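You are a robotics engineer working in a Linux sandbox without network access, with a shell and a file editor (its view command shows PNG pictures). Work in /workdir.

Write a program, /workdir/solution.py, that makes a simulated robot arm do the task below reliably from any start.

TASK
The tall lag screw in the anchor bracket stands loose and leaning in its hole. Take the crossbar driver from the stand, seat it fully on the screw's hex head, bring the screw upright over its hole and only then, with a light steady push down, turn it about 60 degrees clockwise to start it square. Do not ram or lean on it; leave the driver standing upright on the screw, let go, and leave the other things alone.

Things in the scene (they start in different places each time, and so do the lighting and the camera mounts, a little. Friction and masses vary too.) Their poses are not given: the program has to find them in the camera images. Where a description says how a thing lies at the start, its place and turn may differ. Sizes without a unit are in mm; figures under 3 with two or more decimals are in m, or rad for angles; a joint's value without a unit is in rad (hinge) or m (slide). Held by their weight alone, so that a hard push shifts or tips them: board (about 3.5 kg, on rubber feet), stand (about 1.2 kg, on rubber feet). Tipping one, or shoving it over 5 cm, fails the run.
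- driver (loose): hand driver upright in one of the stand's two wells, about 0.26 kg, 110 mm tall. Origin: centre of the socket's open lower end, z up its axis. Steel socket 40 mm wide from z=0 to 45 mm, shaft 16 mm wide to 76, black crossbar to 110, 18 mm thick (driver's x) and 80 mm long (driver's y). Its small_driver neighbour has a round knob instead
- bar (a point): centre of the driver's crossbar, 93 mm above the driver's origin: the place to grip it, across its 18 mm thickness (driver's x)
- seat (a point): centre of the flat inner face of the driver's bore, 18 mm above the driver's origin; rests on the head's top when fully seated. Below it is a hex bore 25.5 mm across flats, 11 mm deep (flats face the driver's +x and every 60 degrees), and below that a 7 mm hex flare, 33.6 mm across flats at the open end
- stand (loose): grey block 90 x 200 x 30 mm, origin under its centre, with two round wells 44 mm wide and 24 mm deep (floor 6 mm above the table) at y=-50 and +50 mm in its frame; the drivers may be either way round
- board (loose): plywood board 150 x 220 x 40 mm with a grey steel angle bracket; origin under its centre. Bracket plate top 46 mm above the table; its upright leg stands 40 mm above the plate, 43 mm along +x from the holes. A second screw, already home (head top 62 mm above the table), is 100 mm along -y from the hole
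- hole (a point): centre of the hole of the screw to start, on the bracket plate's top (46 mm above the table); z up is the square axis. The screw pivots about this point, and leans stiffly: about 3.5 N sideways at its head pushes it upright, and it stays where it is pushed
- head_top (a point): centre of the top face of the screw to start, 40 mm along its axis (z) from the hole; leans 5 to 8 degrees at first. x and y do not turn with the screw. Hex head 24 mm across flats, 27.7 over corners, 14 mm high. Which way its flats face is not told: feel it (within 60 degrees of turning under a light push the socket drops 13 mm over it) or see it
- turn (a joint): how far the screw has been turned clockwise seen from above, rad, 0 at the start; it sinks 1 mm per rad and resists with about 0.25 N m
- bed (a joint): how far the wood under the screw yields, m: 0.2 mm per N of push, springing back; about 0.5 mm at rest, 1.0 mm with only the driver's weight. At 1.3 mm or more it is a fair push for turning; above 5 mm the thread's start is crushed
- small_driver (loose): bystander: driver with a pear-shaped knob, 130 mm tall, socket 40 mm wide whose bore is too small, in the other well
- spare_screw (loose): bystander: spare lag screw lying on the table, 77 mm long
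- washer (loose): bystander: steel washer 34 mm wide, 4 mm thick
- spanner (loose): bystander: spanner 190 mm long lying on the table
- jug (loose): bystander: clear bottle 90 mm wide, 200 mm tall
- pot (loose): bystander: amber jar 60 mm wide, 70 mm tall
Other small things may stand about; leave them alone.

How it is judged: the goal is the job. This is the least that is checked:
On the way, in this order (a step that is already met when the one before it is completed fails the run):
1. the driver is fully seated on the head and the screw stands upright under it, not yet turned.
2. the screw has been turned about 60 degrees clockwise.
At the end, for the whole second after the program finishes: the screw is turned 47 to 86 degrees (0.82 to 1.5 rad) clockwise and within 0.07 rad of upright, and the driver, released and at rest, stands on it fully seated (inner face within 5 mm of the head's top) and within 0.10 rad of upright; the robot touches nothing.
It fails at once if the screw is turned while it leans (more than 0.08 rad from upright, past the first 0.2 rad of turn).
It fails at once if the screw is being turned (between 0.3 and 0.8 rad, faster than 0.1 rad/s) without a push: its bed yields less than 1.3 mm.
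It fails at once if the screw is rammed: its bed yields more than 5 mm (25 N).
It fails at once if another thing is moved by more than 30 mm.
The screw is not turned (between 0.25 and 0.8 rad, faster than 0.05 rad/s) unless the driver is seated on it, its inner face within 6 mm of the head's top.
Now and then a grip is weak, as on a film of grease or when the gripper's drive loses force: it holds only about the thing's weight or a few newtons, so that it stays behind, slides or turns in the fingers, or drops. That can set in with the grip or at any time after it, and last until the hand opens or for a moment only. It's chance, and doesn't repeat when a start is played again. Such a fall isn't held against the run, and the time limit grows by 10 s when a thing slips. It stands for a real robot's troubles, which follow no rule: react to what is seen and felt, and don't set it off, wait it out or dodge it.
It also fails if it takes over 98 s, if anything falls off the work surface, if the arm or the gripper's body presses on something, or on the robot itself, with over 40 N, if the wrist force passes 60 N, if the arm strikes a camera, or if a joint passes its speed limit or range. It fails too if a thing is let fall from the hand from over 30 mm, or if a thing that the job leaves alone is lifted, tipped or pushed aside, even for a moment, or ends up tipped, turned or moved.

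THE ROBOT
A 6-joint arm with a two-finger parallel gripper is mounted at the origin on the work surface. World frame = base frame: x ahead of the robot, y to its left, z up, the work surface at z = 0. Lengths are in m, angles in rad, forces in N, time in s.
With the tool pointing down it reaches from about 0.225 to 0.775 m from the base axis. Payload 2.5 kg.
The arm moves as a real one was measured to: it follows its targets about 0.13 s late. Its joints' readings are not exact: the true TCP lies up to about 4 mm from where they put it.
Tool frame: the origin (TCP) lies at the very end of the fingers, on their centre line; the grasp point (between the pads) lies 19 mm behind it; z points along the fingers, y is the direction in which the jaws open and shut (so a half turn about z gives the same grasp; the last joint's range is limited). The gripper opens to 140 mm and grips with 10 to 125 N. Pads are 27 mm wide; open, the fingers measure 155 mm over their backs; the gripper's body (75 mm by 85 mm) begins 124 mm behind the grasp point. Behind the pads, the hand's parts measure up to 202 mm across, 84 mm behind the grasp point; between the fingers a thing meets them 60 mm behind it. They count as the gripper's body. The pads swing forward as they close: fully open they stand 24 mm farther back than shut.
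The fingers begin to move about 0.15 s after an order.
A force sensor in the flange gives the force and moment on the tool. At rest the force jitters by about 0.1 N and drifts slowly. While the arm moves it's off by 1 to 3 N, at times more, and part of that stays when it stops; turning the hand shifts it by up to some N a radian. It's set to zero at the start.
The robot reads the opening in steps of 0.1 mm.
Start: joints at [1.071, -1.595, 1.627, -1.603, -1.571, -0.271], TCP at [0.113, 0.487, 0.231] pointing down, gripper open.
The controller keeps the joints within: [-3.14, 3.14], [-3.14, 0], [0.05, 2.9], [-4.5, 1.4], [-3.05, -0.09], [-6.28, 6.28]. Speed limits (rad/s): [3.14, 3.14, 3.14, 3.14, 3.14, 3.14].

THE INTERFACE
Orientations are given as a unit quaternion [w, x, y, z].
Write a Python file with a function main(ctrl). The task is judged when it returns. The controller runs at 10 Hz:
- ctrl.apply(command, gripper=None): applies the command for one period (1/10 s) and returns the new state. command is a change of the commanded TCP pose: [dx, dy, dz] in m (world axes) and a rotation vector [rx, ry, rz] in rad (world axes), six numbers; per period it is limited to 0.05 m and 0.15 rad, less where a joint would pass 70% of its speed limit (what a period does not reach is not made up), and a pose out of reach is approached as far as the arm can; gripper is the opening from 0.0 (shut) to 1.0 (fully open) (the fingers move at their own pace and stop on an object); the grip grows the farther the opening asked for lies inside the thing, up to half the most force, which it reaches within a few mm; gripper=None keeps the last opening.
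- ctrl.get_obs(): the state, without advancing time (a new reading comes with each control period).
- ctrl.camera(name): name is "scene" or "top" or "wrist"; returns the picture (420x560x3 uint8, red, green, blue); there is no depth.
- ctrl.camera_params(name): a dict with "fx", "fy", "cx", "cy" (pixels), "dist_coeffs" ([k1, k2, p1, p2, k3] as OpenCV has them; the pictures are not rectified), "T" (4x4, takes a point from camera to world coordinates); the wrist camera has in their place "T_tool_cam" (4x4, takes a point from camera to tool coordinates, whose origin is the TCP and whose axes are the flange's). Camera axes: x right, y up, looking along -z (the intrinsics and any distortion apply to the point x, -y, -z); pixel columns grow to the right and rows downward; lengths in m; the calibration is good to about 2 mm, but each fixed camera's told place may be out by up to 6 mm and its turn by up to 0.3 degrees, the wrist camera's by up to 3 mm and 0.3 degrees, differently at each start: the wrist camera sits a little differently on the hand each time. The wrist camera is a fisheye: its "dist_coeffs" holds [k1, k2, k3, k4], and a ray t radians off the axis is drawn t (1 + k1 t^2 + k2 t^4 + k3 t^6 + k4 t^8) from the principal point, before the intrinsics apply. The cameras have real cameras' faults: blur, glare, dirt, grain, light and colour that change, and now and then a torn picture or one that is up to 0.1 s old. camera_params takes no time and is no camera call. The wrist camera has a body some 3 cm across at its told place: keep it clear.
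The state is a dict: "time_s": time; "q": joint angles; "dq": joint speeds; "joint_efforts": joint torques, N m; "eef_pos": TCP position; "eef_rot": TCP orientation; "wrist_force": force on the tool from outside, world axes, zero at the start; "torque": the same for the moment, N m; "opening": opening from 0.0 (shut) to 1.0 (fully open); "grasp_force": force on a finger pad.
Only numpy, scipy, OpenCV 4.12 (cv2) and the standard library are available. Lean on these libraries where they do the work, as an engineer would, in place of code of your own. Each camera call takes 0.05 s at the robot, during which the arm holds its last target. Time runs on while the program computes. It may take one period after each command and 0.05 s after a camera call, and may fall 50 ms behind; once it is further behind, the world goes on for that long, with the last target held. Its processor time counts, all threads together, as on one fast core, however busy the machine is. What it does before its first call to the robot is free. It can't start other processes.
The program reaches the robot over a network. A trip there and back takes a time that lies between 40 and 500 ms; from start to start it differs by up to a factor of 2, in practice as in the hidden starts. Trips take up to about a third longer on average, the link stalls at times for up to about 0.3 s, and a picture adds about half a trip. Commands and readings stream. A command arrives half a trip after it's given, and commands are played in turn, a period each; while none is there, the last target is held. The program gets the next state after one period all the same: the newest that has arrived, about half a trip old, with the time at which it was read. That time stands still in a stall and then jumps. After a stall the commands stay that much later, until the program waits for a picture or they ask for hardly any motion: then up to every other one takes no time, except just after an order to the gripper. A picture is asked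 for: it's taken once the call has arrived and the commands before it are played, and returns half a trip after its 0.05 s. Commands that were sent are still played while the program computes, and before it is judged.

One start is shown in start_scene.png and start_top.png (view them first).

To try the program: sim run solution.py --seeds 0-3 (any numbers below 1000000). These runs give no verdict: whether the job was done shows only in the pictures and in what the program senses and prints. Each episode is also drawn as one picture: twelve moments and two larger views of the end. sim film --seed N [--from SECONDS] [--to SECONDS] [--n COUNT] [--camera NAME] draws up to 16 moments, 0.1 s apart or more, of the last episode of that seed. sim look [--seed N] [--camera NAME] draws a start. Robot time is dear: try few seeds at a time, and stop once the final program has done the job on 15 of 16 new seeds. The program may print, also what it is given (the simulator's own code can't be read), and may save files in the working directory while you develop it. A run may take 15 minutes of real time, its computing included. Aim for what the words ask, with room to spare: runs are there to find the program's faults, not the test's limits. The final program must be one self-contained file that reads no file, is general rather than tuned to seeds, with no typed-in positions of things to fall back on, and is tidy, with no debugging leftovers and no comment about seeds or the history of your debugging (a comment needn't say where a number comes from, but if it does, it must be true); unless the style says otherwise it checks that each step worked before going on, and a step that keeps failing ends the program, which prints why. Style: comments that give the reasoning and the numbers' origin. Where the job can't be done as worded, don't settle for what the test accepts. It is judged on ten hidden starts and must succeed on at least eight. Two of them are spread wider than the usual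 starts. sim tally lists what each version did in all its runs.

View /workdir/start_scene.png

View /workdir/start_top.png

```bash
cd /workdir; ls -la; sim --help; sim run --help; sim film --help; sim look --help; nproc; python3 -c "import cv2,scipy,numpy;print(cv2.__version__,scipy.__version__,numpy.__version__)"
```

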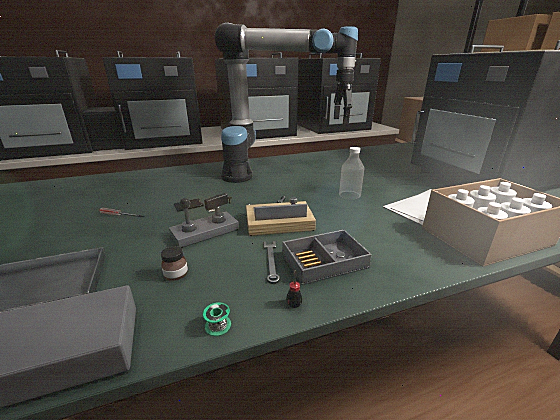

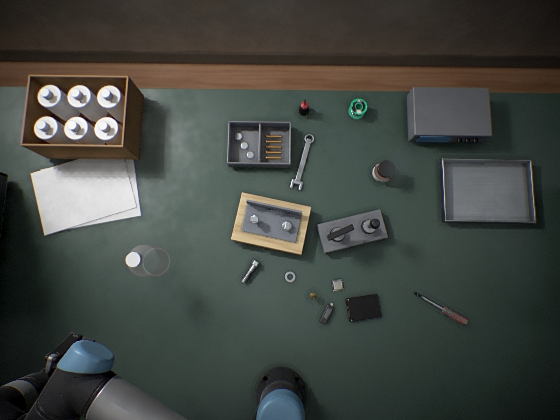

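```text
total 744
drwxr-xr-x  3 agent agent   4096 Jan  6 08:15 .
drwxr-xr-x 23 root  root    4096 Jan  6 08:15 ..
drwxr-xr-x  2 agent agent   4096 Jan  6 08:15 pics
-rw-r--r--  1 agent agent 458657 Jan  1  1970 start_scene.png
-rw-r--r--  1 agent agent 288619 Jan  1  1970 start_top.png
usage: sim [-h] {run,look,film,tally} ...

positional arguments:
  {run,look,film,tally}

options:
  -h, --help            show this help message and exit
usage: sim run [-h] [--seeds SEEDS] [--film] program

positional arguments:
  program

options:
  -h, --help     show this help message and exit
  --seeds SEEDS
  --film
usage: sim film [-h] [--seed SEED] [--from START] [--to STOP] [--n N]
                [--camera CAMERA]

options:
  -h, --help       show this help message and exit
  --seed SEED
  --from START
  --to STOP
  --n N
  --camera CAMERA
usage: sim look [-h] [--seed SEED] [--camera CAMERA]

options:
  -h, --help       show this help message and exit
  --seed SEED
  --camera CAMERA
4
4.12.0 1.16.1 2.3.5
```

```bash
cd /workdir; ls pics; for s in 0 1 2 3 4 5; do sim look --seed $s --camera top; done; sim look --seed 0 --camera wrist; sim look --seed 0; ls pics; sim tally
```

```text
picture: /workdir/pics/look_1.png
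picture: /workdir/pics/look_2.png
picture: /workdir/pics/look_3.png
picture: /workdir/pics/look_4.png
picture: /workdir/pics/look_5.png
picture: /workdir/pics/look_6.png
picture: /workdir/pics/look_7.png
picture: /workdir/pics/look_8.png
look_1.png
look_2.png
look_3.png
look_4.png
look_5.png
look_6.png
look_7.png
look_8.png
no runs yet
```

```bash
cd /workdir; python3 -c "
import cv2,numpy as np
I=[cv2.imread(f'pics/look_{i}.png') for i in range(1,9)]
print([i.shape for i in I])
cv2.imwrite('m.png',np.vstack([np.hstack(I[:3]),np.hstack(I[3:6])]))"
```

View /workdir/m.png

View /workdir/pics/look_7.png

```text
[(420, 560, 3), (420, 560, 3), (420, 560, 3), (420, 560, 3), (420, 560, 3), (420, 560, 3), (420, 560, 3), (420, 560, 3)]
```

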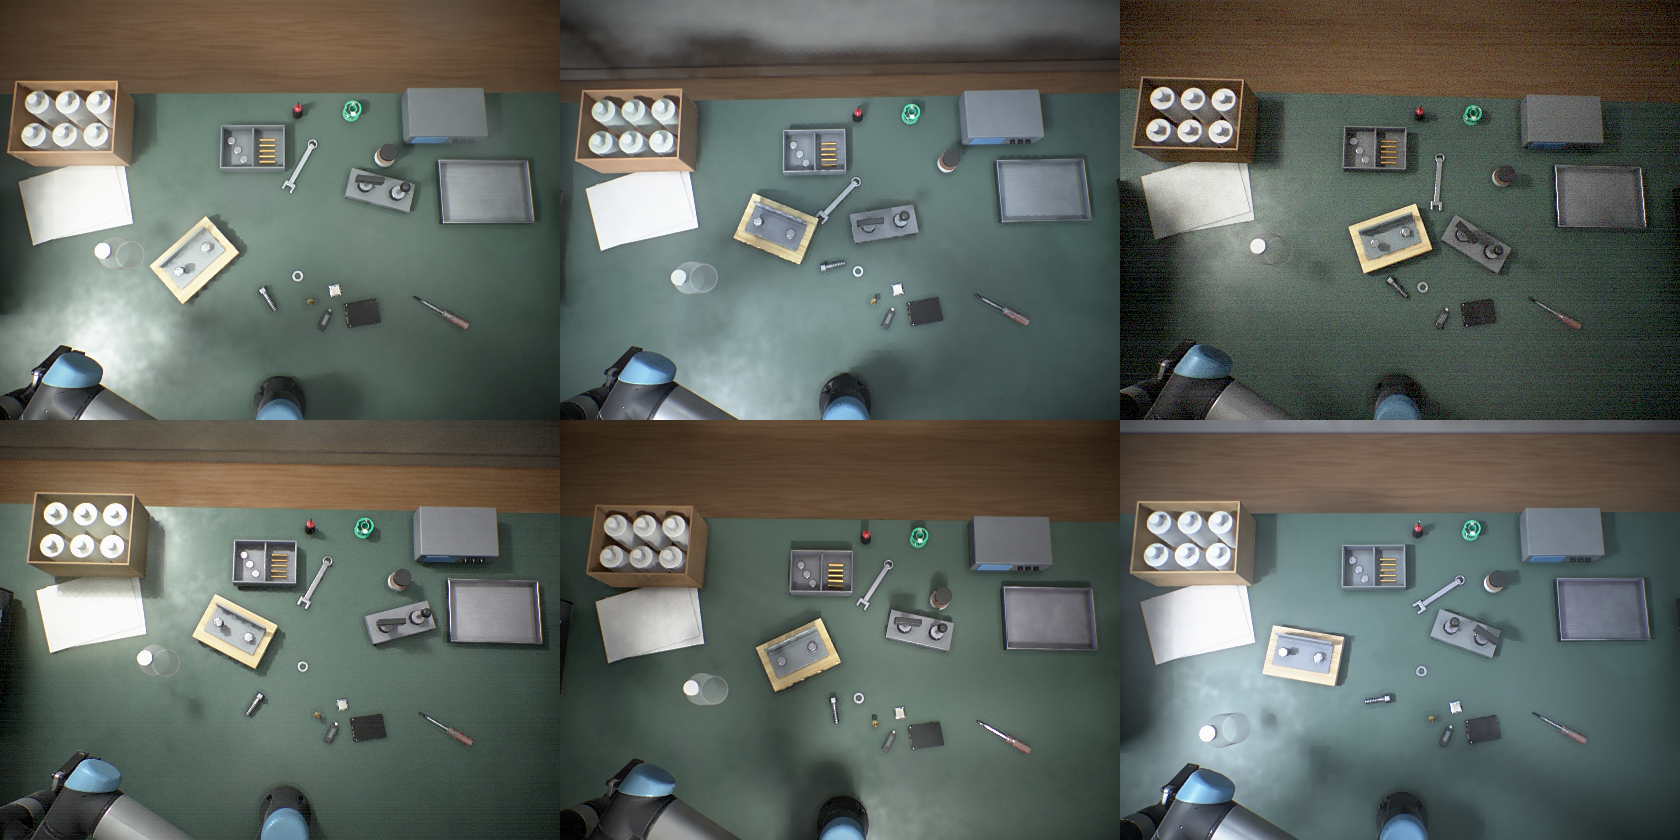

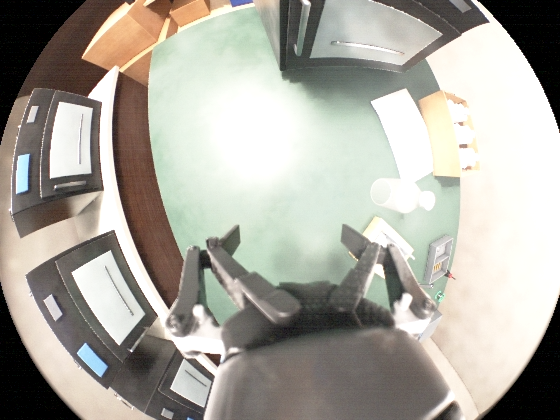

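```bash
cd /workdir; mkdir -p d; cat > p0.py <<'E'
import numpy as np, pickle, cv2
np.set_printoptions(precision=4,suppress=True)
def main(ctrl):
    o=ctrl.get_obs(); print(o)
    D={}
    for n in ("scene","top","wrist"):
        p=ctrl.camera_params(n); print(n,p)
        D[n]=(p,[ctrl.camera(n) for _ in range(2)]); print(ctrl.get_obs()["time_s"])
    k="%08x"%(int(abs(np.array(D["top"][0]["T"])).sum()*1e8)%2**32)
    pickle.dump(D,open(f"d/start_{k}.pkl","wb")); print(k)
E
sim run p0.py --seeds 0-1; ls d pics
```

```text
seed 0: ran (2.22 s)
  peaks (forces smoothed over 0.04 s; joint_speed as a share of its limit): {'wrist_N': 0.03, 'joint_speed': 0.0}
  printed:
    {'time_s': 0.0, 'q': array([ 1.0707, -1.5945,  1.6273, -1.6035, -1.5708, -0.2714]), 'dq': array([ 0.0019, -0.0012, -0.0036, -0.0023, -0.0027, -0.0001]), 'joint_efforts': array([  0.0559, -22.4037, -23.6843,  -2.7031,  -0.0206,   0.0268]), 'eef_pos': array([0.1134, 0.487 , 0.2312]), 'eef_rot': array([ 0.    ,  0.7832,  0.6218, -0.    ]), 'wrist_force': array([0., 0., 0.]), 'torque': array([-0.0001, -0.0009,  0.0006]), 'grasp_force': 0.0, 'opening': 0.9999428571428571}
    scene {'fx': 294.62222222222226, 'fy': 294.62222222222226, 'cx': 279.5, 'cy': 209.5, 'dist_coeffs': array([ 0.003 , -0.0001,  0.    ,  0.    ,  0.    ]), 'T': array([[ 0.3239, -0.443 ,  0.836 ,  1.3209],
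           [ 0.9461,  0.1469, -0.2887, -0.2557],
           [ 0.0051,  0.8844,  0.4667,  0.5131],
           [ 0.    ,  0.    ,  0.    ,  1.    ]])}
    0.2583
    top {'fx': 403.70750000000004, 'fy': 403.70750000000004, 'cx': 279.5, 'cy': 209.5, 'dist_coeffs': array([-0.,  0.,  0.,  0.,  0.]), 'T': array([[-0.0073,  0.9855, -0.1696,  0.3575],
           [-1.    , -0.0069,  0.0029,  0.0009],
           [ 0.0017,  0.1697,  0.9855,  1.2457],
           [ 0.    ,  0.    ,  0.    ,  1.    ]])}
    0.5833
    wrist {'fx': 157.03333333333333, 'fy': 157.03333333333333, 'cx': 280.67833333333334, 'cy': 212.7375, 'dist_coeffs': array([ 0.0723, -0.0282,  0.0029, -0.0004]), 'T_tool_cam': array([[ 0.0003,  0.9785,  0.2063,  0.0683],
           [ 1.    , -0.0004,  0.0006, -0.0129],
           [ 0.0006,  0.2063, -0.9785, -0.2233],
           [ 0.    ,  0.    ,  0.    ,  1.    ]])}
    0.8833
    235d2f9e
seed 1: ran (2.34 s)
  peaks (forces smoothed over 0.04 s; joint_speed as a share of its limit): {'wrist_N': 0.03, 'joint_speed': 0.0}
  printed:
    {'time_s': 0.0, 'q': array([ 1.0707, -1.5945,  1.6272, -1.6035, -1.5708, -0.2713]), 'dq': array([-0.0008,  0.0006, -0.003 , -0.0009,  0.0046,  0.0032]), 'joint_efforts': array([  0.0704, -22.4915, -23.6512,  -2.6932,   0.0534,   0.0624]), 'eef_pos': array([0.1134, 0.487 , 0.2312]), 'eef_rot': array([-0.    ,  0.7832,  0.6218,  0.    ]), 'wrist_force': array([0., 0., 0.]), 'torque': array([0.0109, 0.0073, 0.0041]), 'grasp_force': 0.0, 'opening': 0.9999428571428571}
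    scene {'fx': 294.62222222222226, 'fy': 294.62222222222226, 'cx': 279.5, 'cy': 209.5, 'dist_coeffs': array([ 0.003 , -0.0001,  0.    ,  0.    ,  0.    ]), 'T': array([[ 0.3531, -0.4082,  0.8418,  1.3241],
           [ 0.9355,  0.1471, -0.3211, -0.2794],
           [ 0.0072,  0.901 ,  0.4338,  0.4763],
           [ 0.    ,  0.    ,  0.    ,  1.    ]])}
    0.325
    top {'fx': 403.70750000000004, 'fy': 403.70750000000004, 'cx': 279.5, 'cy': 209.5, 'dist_coeffs': array([-0.,  0.,  0.,  0.,  0.]), 'T': array([[-0.0202,  0.984 , -0.1768,  0.3391],
           [-0.9998, -0.0205,  0.0003,  0.0111],
           [-0.0033,  0.1768,  0.9842,  1.2675],
           [ 0.    ,  0.    ,  0.    ,  1.    ]])}
    0.6583
    wrist {'fx': 157.03333333333333, 'fy': 157.03333333333333, 'cx': 280.67833333333334, 'cy': 212.7375, 'dist_coeffs': array([ 0.0723, -0.0282,  0.0029, -0.0004]), 'T_tool_cam': array([[ 0.0003,  0.9785,  0.2063,  0.0683],
           [ 1.    , -0.0004,  0.0006, -0.0129],
           [ 0.0006,  0.2063, -0.9785, -0.2233],
           [ 0.    ,  0.    ,  0.    ,  1.    ]])}
    1.0
    23aa4834
2 run
d:
start_235d2f9e.pkl
start_23aa4834.pkl

pics:
look_1.png
look_2.png
look_3.png
look_4.png
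look_5.png
look_6.png
look_7.png
look_8.png
```

```bash
cd /workdir; mkdir -p tops; for s in $(seq 100 135); do p=$(sim look --seed $s --camera top | awk '{print $2}'); mv $p tops/$s.png; done; python3 -c "
import cv2,numpy as np
I=[cv2.imread(f'tops/{i}.png')[90:350,100:480] for i in range(100,136)]
cv2.imwrite('m.png',np.vstack([np.hstack(I[i:i+5]) for i in range(0,35,5)]))"
```

View /workdir/m.png

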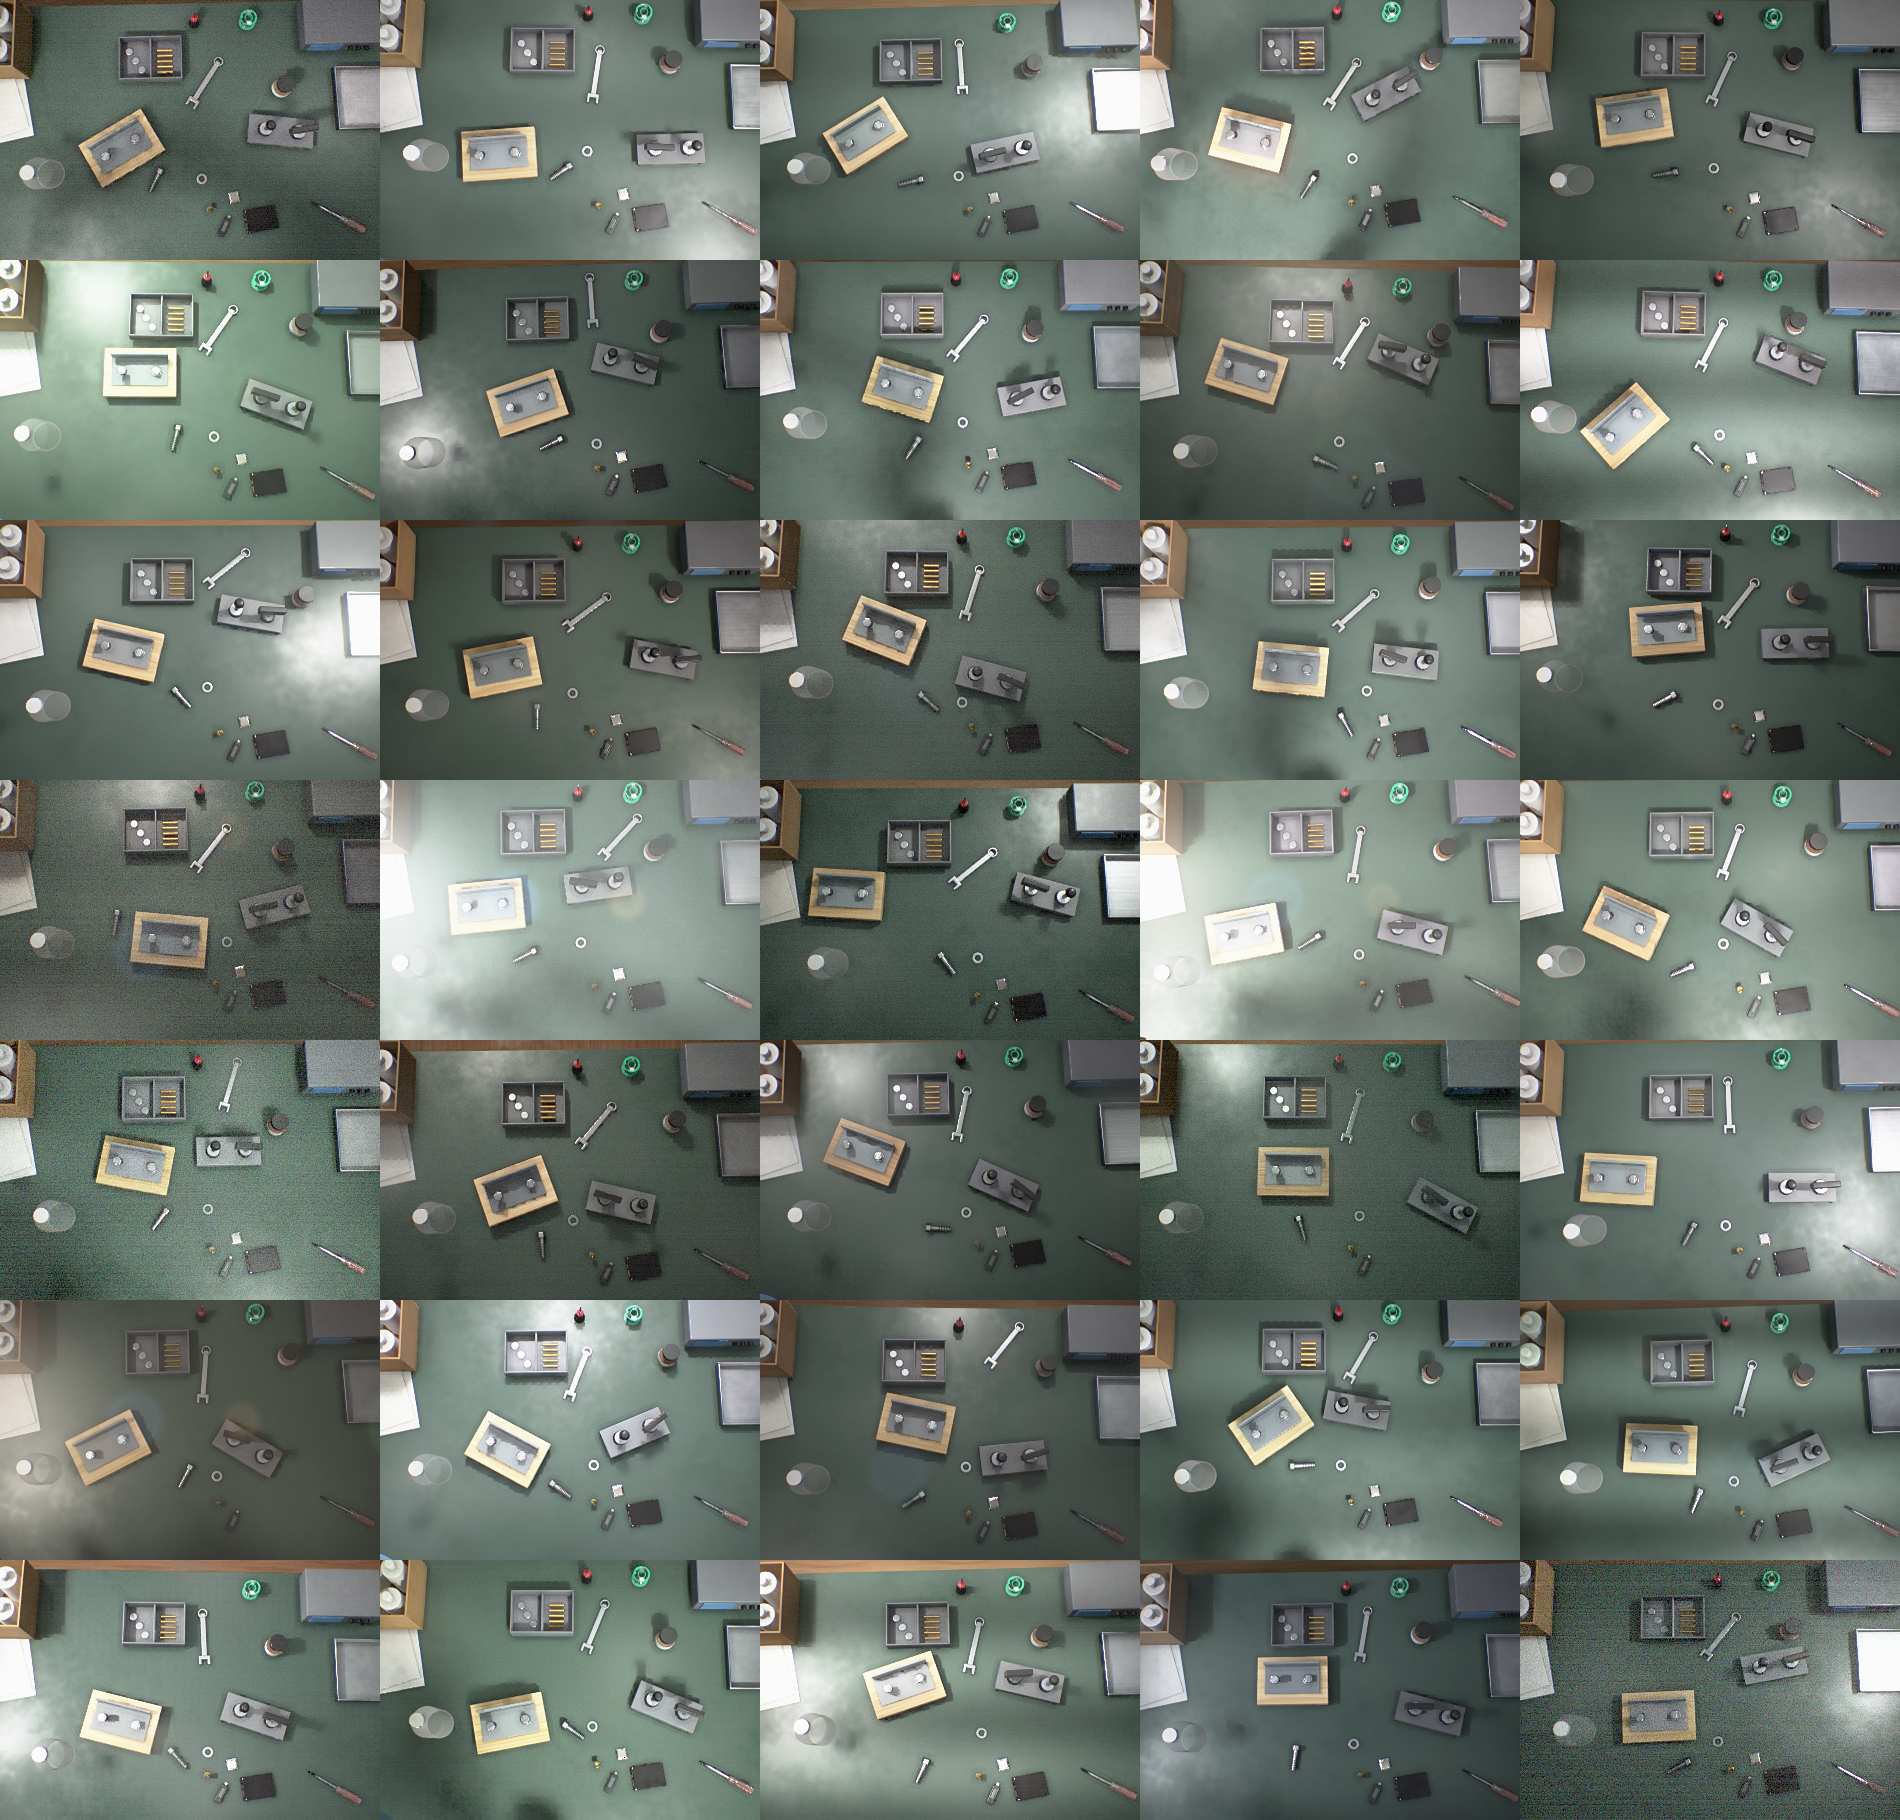

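```bash
cd /workdir; cat > lib0.py <<'E'
import numpy as np, cv2
from scipy.spatial.transform import Rotation as Rot
FLIP=np.diag([1.,-1,-1])
class Cam:
    def __init__(s,p,T,fisheye):
        s.K=np.array([[p['fx'],0,p['cx']],[0,p['fy'],p['cy']],[0,0,1.]]); s.D=np.array(p['dist_coeffs'],float); s.T=np.array(T); s.fish=fisheye
    def project(s,P):
        P=np.asarray(P,float); c=(P.reshape(-1,3)-s.T[:3,3])@s.T[:3,:3]@FLIP
        r=np.hypot(c[:,0],c[:,1])+1e-12
        if s.fish:
            t=np.arctan2(r,c[:,2]); t2=t*t; k=s.D
            d=t*(1+t2*(k[0]+t2*(k[1]+t2*(k[2]+t2*k[3]))))
        else:
            t=r/c[:,2]; t2=t*t; k=s.D; d=t*(1+t2*(k[0]+t2*(k[1]+t2*k[4])))
        uv=c[:,:2]*(d/r)[:,None]*[s.K[0,0],s.K[1,1]]+s.K[:2,2]
        return uv.reshape(P.shape[:-1]+(2,))
def plan(img,cam,xs,ys,z):
    X,Y=np.meshgrid(xs,ys); uv=cam.project(np.dstack([X,Y,np.full_like(X,z)])).astype(np.float32)
    return cv2.remap(img,uv[...,0],uv[...,1],cv2.INTER_LINEAR,borderMode=cv2.BORDER_REPLICATE)
CELL=0.005
def find_block(img,cam,size,z,kind):
    xs=np.arange(0.1,0.9,CELL); ys=np.arange(-0.6,0.6,CELL)
    f=np.log(cv2.GaussianBlur(img.astype(np.float32),(0,0),0.8)+10)
    r,g,b=cv2.split(plan(f,cam,xs,ys,z))
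    F=cv2.merge([(r+g+b)/3, 4*(r-b), 8*(g-(r+b)/2)])
    n=288; best=[]
    hx,hy=[int(round(s/2/CELL)) for s in size]
    for a in np.radians(np.arange(-90,90,5)):
        c,s=np.cos(a),np.sin(a); M=np.array([[c,-s,0],[s,c,0]]); M[:,2]=np.array([len(xs),len(ys)])/2-M[:,:2]@[n/2,n/2]
        W=cv2.warpAffine(F,M,(n,n),flags=cv2.INTER_LINEAR|cv2.WARP_INVERSE_MAP,borderMode=cv2.BORDER_REPLICATE)
        V=cv2.blur(W,(1,2*hy-1)); H=cv2.blur(W,(2*hx-1,1))
        sc=None
        for S,ax,h in ((V,1,hx),(H,0,hy)):
            for sg in (1,-1):
                d=np.roll(S,-sg*(h-2),ax)-np.roll(S,-sg*(h+2),ax)
                e=d@np.float32(kind)
                sc=e if sc is None else np.minimum(sc,e)
        _,v,_,l=cv2.minMaxLoc(sc); p=M@[l[0],l[1],1]
        best.append((v,xs[0]+p[0]*CELL,ys[0]+p[1]*CELL,a))
    best.sort(reverse=True)
    b=best[0]; sec=[q[0] for q in best if np.hypot(q[1]-b[1],q[2]-b[2])>0.05]
    return b,(sec[0] if sec else 0)
E
cat > t0.py <<'E'
from lib0 import *
import pickle,time
p=pickle.load(open('d/start_235d2f9e.pkl','rb'))['top'][0]; cam=Cam(p,p['T'],False)
O=[]
for i in range(100,136):
    im=cv2.imread(f'tops/{i}.png'); t=time.time(); s=''
    for size,z,k in (((.15,.22),.04,(1,1,0)),((.09,.2),.03,(0,0,-1))):
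        b,sec=find_block(cv2.imread(f'tops/{i}.png')[...,::-1],cam,size,z,k); s+=f' {np.round(b,2)} {sec:.2f}'
        c,sn=np.cos(b[3]),np.sin(b[3]); P=np.array([[1,1],[1,-1],[-1,-1],[-1,1]])*size/2@np.array([[c,sn],[-sn,c]])+b[1:3]
        cv2.polylines(im,[cam.project(np.c_[P,[z]*4]).round().astype(np.int32)],True,(0,0,255))
    print(i,s,round(time.time()-t,2)); O.append(im[90:350,100:480])
cv2.imwrite('m.png',np.vstack([np.hstack(O[i:i+5]) for i in range(0,35,5)]))
E
python3 t0.py
```

```text
100  [2.28 0.48 0.17 0.52] 0.50 [ 0.48  1.34 -0.12  0.52] 0.46 0.28
101  [1.85 0.46 0.18 0.  ] 0.43 [ 0.59  0.48 -0.34  0.  ] 0.20 0.31
102  [1.78 0.52 0.23 0.52] 0.36 [ 0.36  0.47 -0.19  0.17] 0.23 0.29
103  [ 0.55  0.5   0.21 -0.26] 0.24 [ 0.61  0.65 -0.21  0.44] 0.31 0.29
104  [2.05 0.58 0.2  0.17] 0.43 [ 0.5   0.52 -0.24 -0.26] 0.43 0.28
105  [0.64 0.59 0.12 0.  ] 0.38 [ 0.61  0.49 -0.29 -0.35] 0.42 0.28
106  [2.12 0.5  0.09 0.35] 0.30 [ 0.76  0.62 -0.2  -0.26] 0.30 0.3
107  [ 2.12  0.54  0.11 -0.35] 0.45 [ 0.91  0.51 -0.28  0.17] 0.43 0.25
108  [ 1.56  0.6   0.22 -0.35] 0.32 [ 0.5   0.63 -0.26 -0.44] 0.26 0.23
109  [1.62 0.43 0.22 0.79] 0.33 [ 0.76  0.63 -0.28 -0.35] 0.47 0.28
110  [ 1.98  0.53  0.17 -0.26] 0.27 [ 0.24  0.65 -0.22 -0.17] 0.22 0.25
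111  [2.34 0.48 0.17 0.17] 0.32 [ 0.61  0.51 -0.32 -0.26] 0.32 0.26
112  [ 2.14  0.6   0.17 -0.35] 0.39 [ 0.66  0.45 -0.16 -0.35] 0.25 0.29
113  [ 1.76  0.48  0.09 -0.09] 0.21 [ 0.57  0.5  -0.26 -0.09] 0.40 0.29
114  [2.27 0.6  0.1  0.09] 0.29 [ 0.84  0.56 -0.3   0.  ] 0.21 0.29
115  [ 1.84  0.45  0.03 -0.09] 0.25 [ 0.44  0.54 -0.29  0.17] 0.26 0.3
116  [0.36 0.55 0.22 0.09] 0.17 [ 0.28  0.62 -0.13  0.09] 0.15 0.29
117  [ 2.44  0.59  0.28 -0.09] 0.40 [ 0.64  0.58 -0.32 -0.35] 0.29 0.27
118  [0.32 0.46 0.23 0.26] 0.15 [ 0.65  0.47 -0.28 -0.26] 0.18 0.29
119  [ 1.71  0.5   0.22 -0.44] 0.28 [ 0.61  0.48 -0.17 -0.52] 0.37 0.26
120  [ 2.18  0.55  0.13 -0.17] 0.38 [ 0.73  0.59 -0.15  0.  ] 0.53 0.32
121  [2.25 0.47 0.13 0.35] 0.27 [ 0.68  0.44 -0.18 -0.26] 0.48 0.28
122  [ 1.56  0.59  0.23 -0.35] 0.29 [ 0.85  0.49 -0.19 -0.44] 0.43 0.29
123  [1.81 0.53 0.08 0.  ] 0.42 [ 0.63  0.43 -0.37 -0.52] 0.40 0.24
124  [ 2.16  0.51  0.24 -0.09] 0.30 [ 0.34  0.52  0.26 -0.09] 0.17 0.27
125  [1.37 0.48 0.21 0.44] 0.18 [ 0.48  0.48 -0.21 -0.52] 0.21 0.3
126  [ 1.13  0.48  0.16 -0.52] 0.24 [ 0.7   0.53 -0.23  0.35] 0.27 0.28
127  [ 2.05  0.56  0.07 -0.17] 0.25 [ 0.54  0.45 -0.22  0.09] 0.21 0.3
128  [1.91 0.55 0.15 0.61] 0.35 [ 0.77  0.6  -0.12 -0.17] 0.31 0.27
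129  [ 1.8   0.48  0.12 -0.09] 0.24 [ 0.64  0.44 -0.28  0.44] 0.29 0.25
130  [ 1.01  0.44  0.18 -0.26] 0.24 [ 0.85  0.45 -0.23 -0.35] 0.25 0.24
131  [1.73 0.44 0.15 0.17] 0.32 [ 0.77  0.49 -0.32 -0.44] 0.32 0.23
132  [1.04 0.55 0.1  0.35] 0.22 [ 0.74  0.56 -0.27 -0.17] 0.30 0.25
133  [2.3  0.57 0.08 0.  ] 0.27 [ 0.88  0.46 -0.33 -0.26] 0.33 0.25
134  [1.99 0.45 0.12 0.  ] 0.36 [ 0.49  1.27 -0.08  0.96] 0.45 0.23
135  [ 1.55  0.48  0.07 -0.52] 0.30 [ 0.74  0.4  -0.37 -0.26] 0.37 0.25
```

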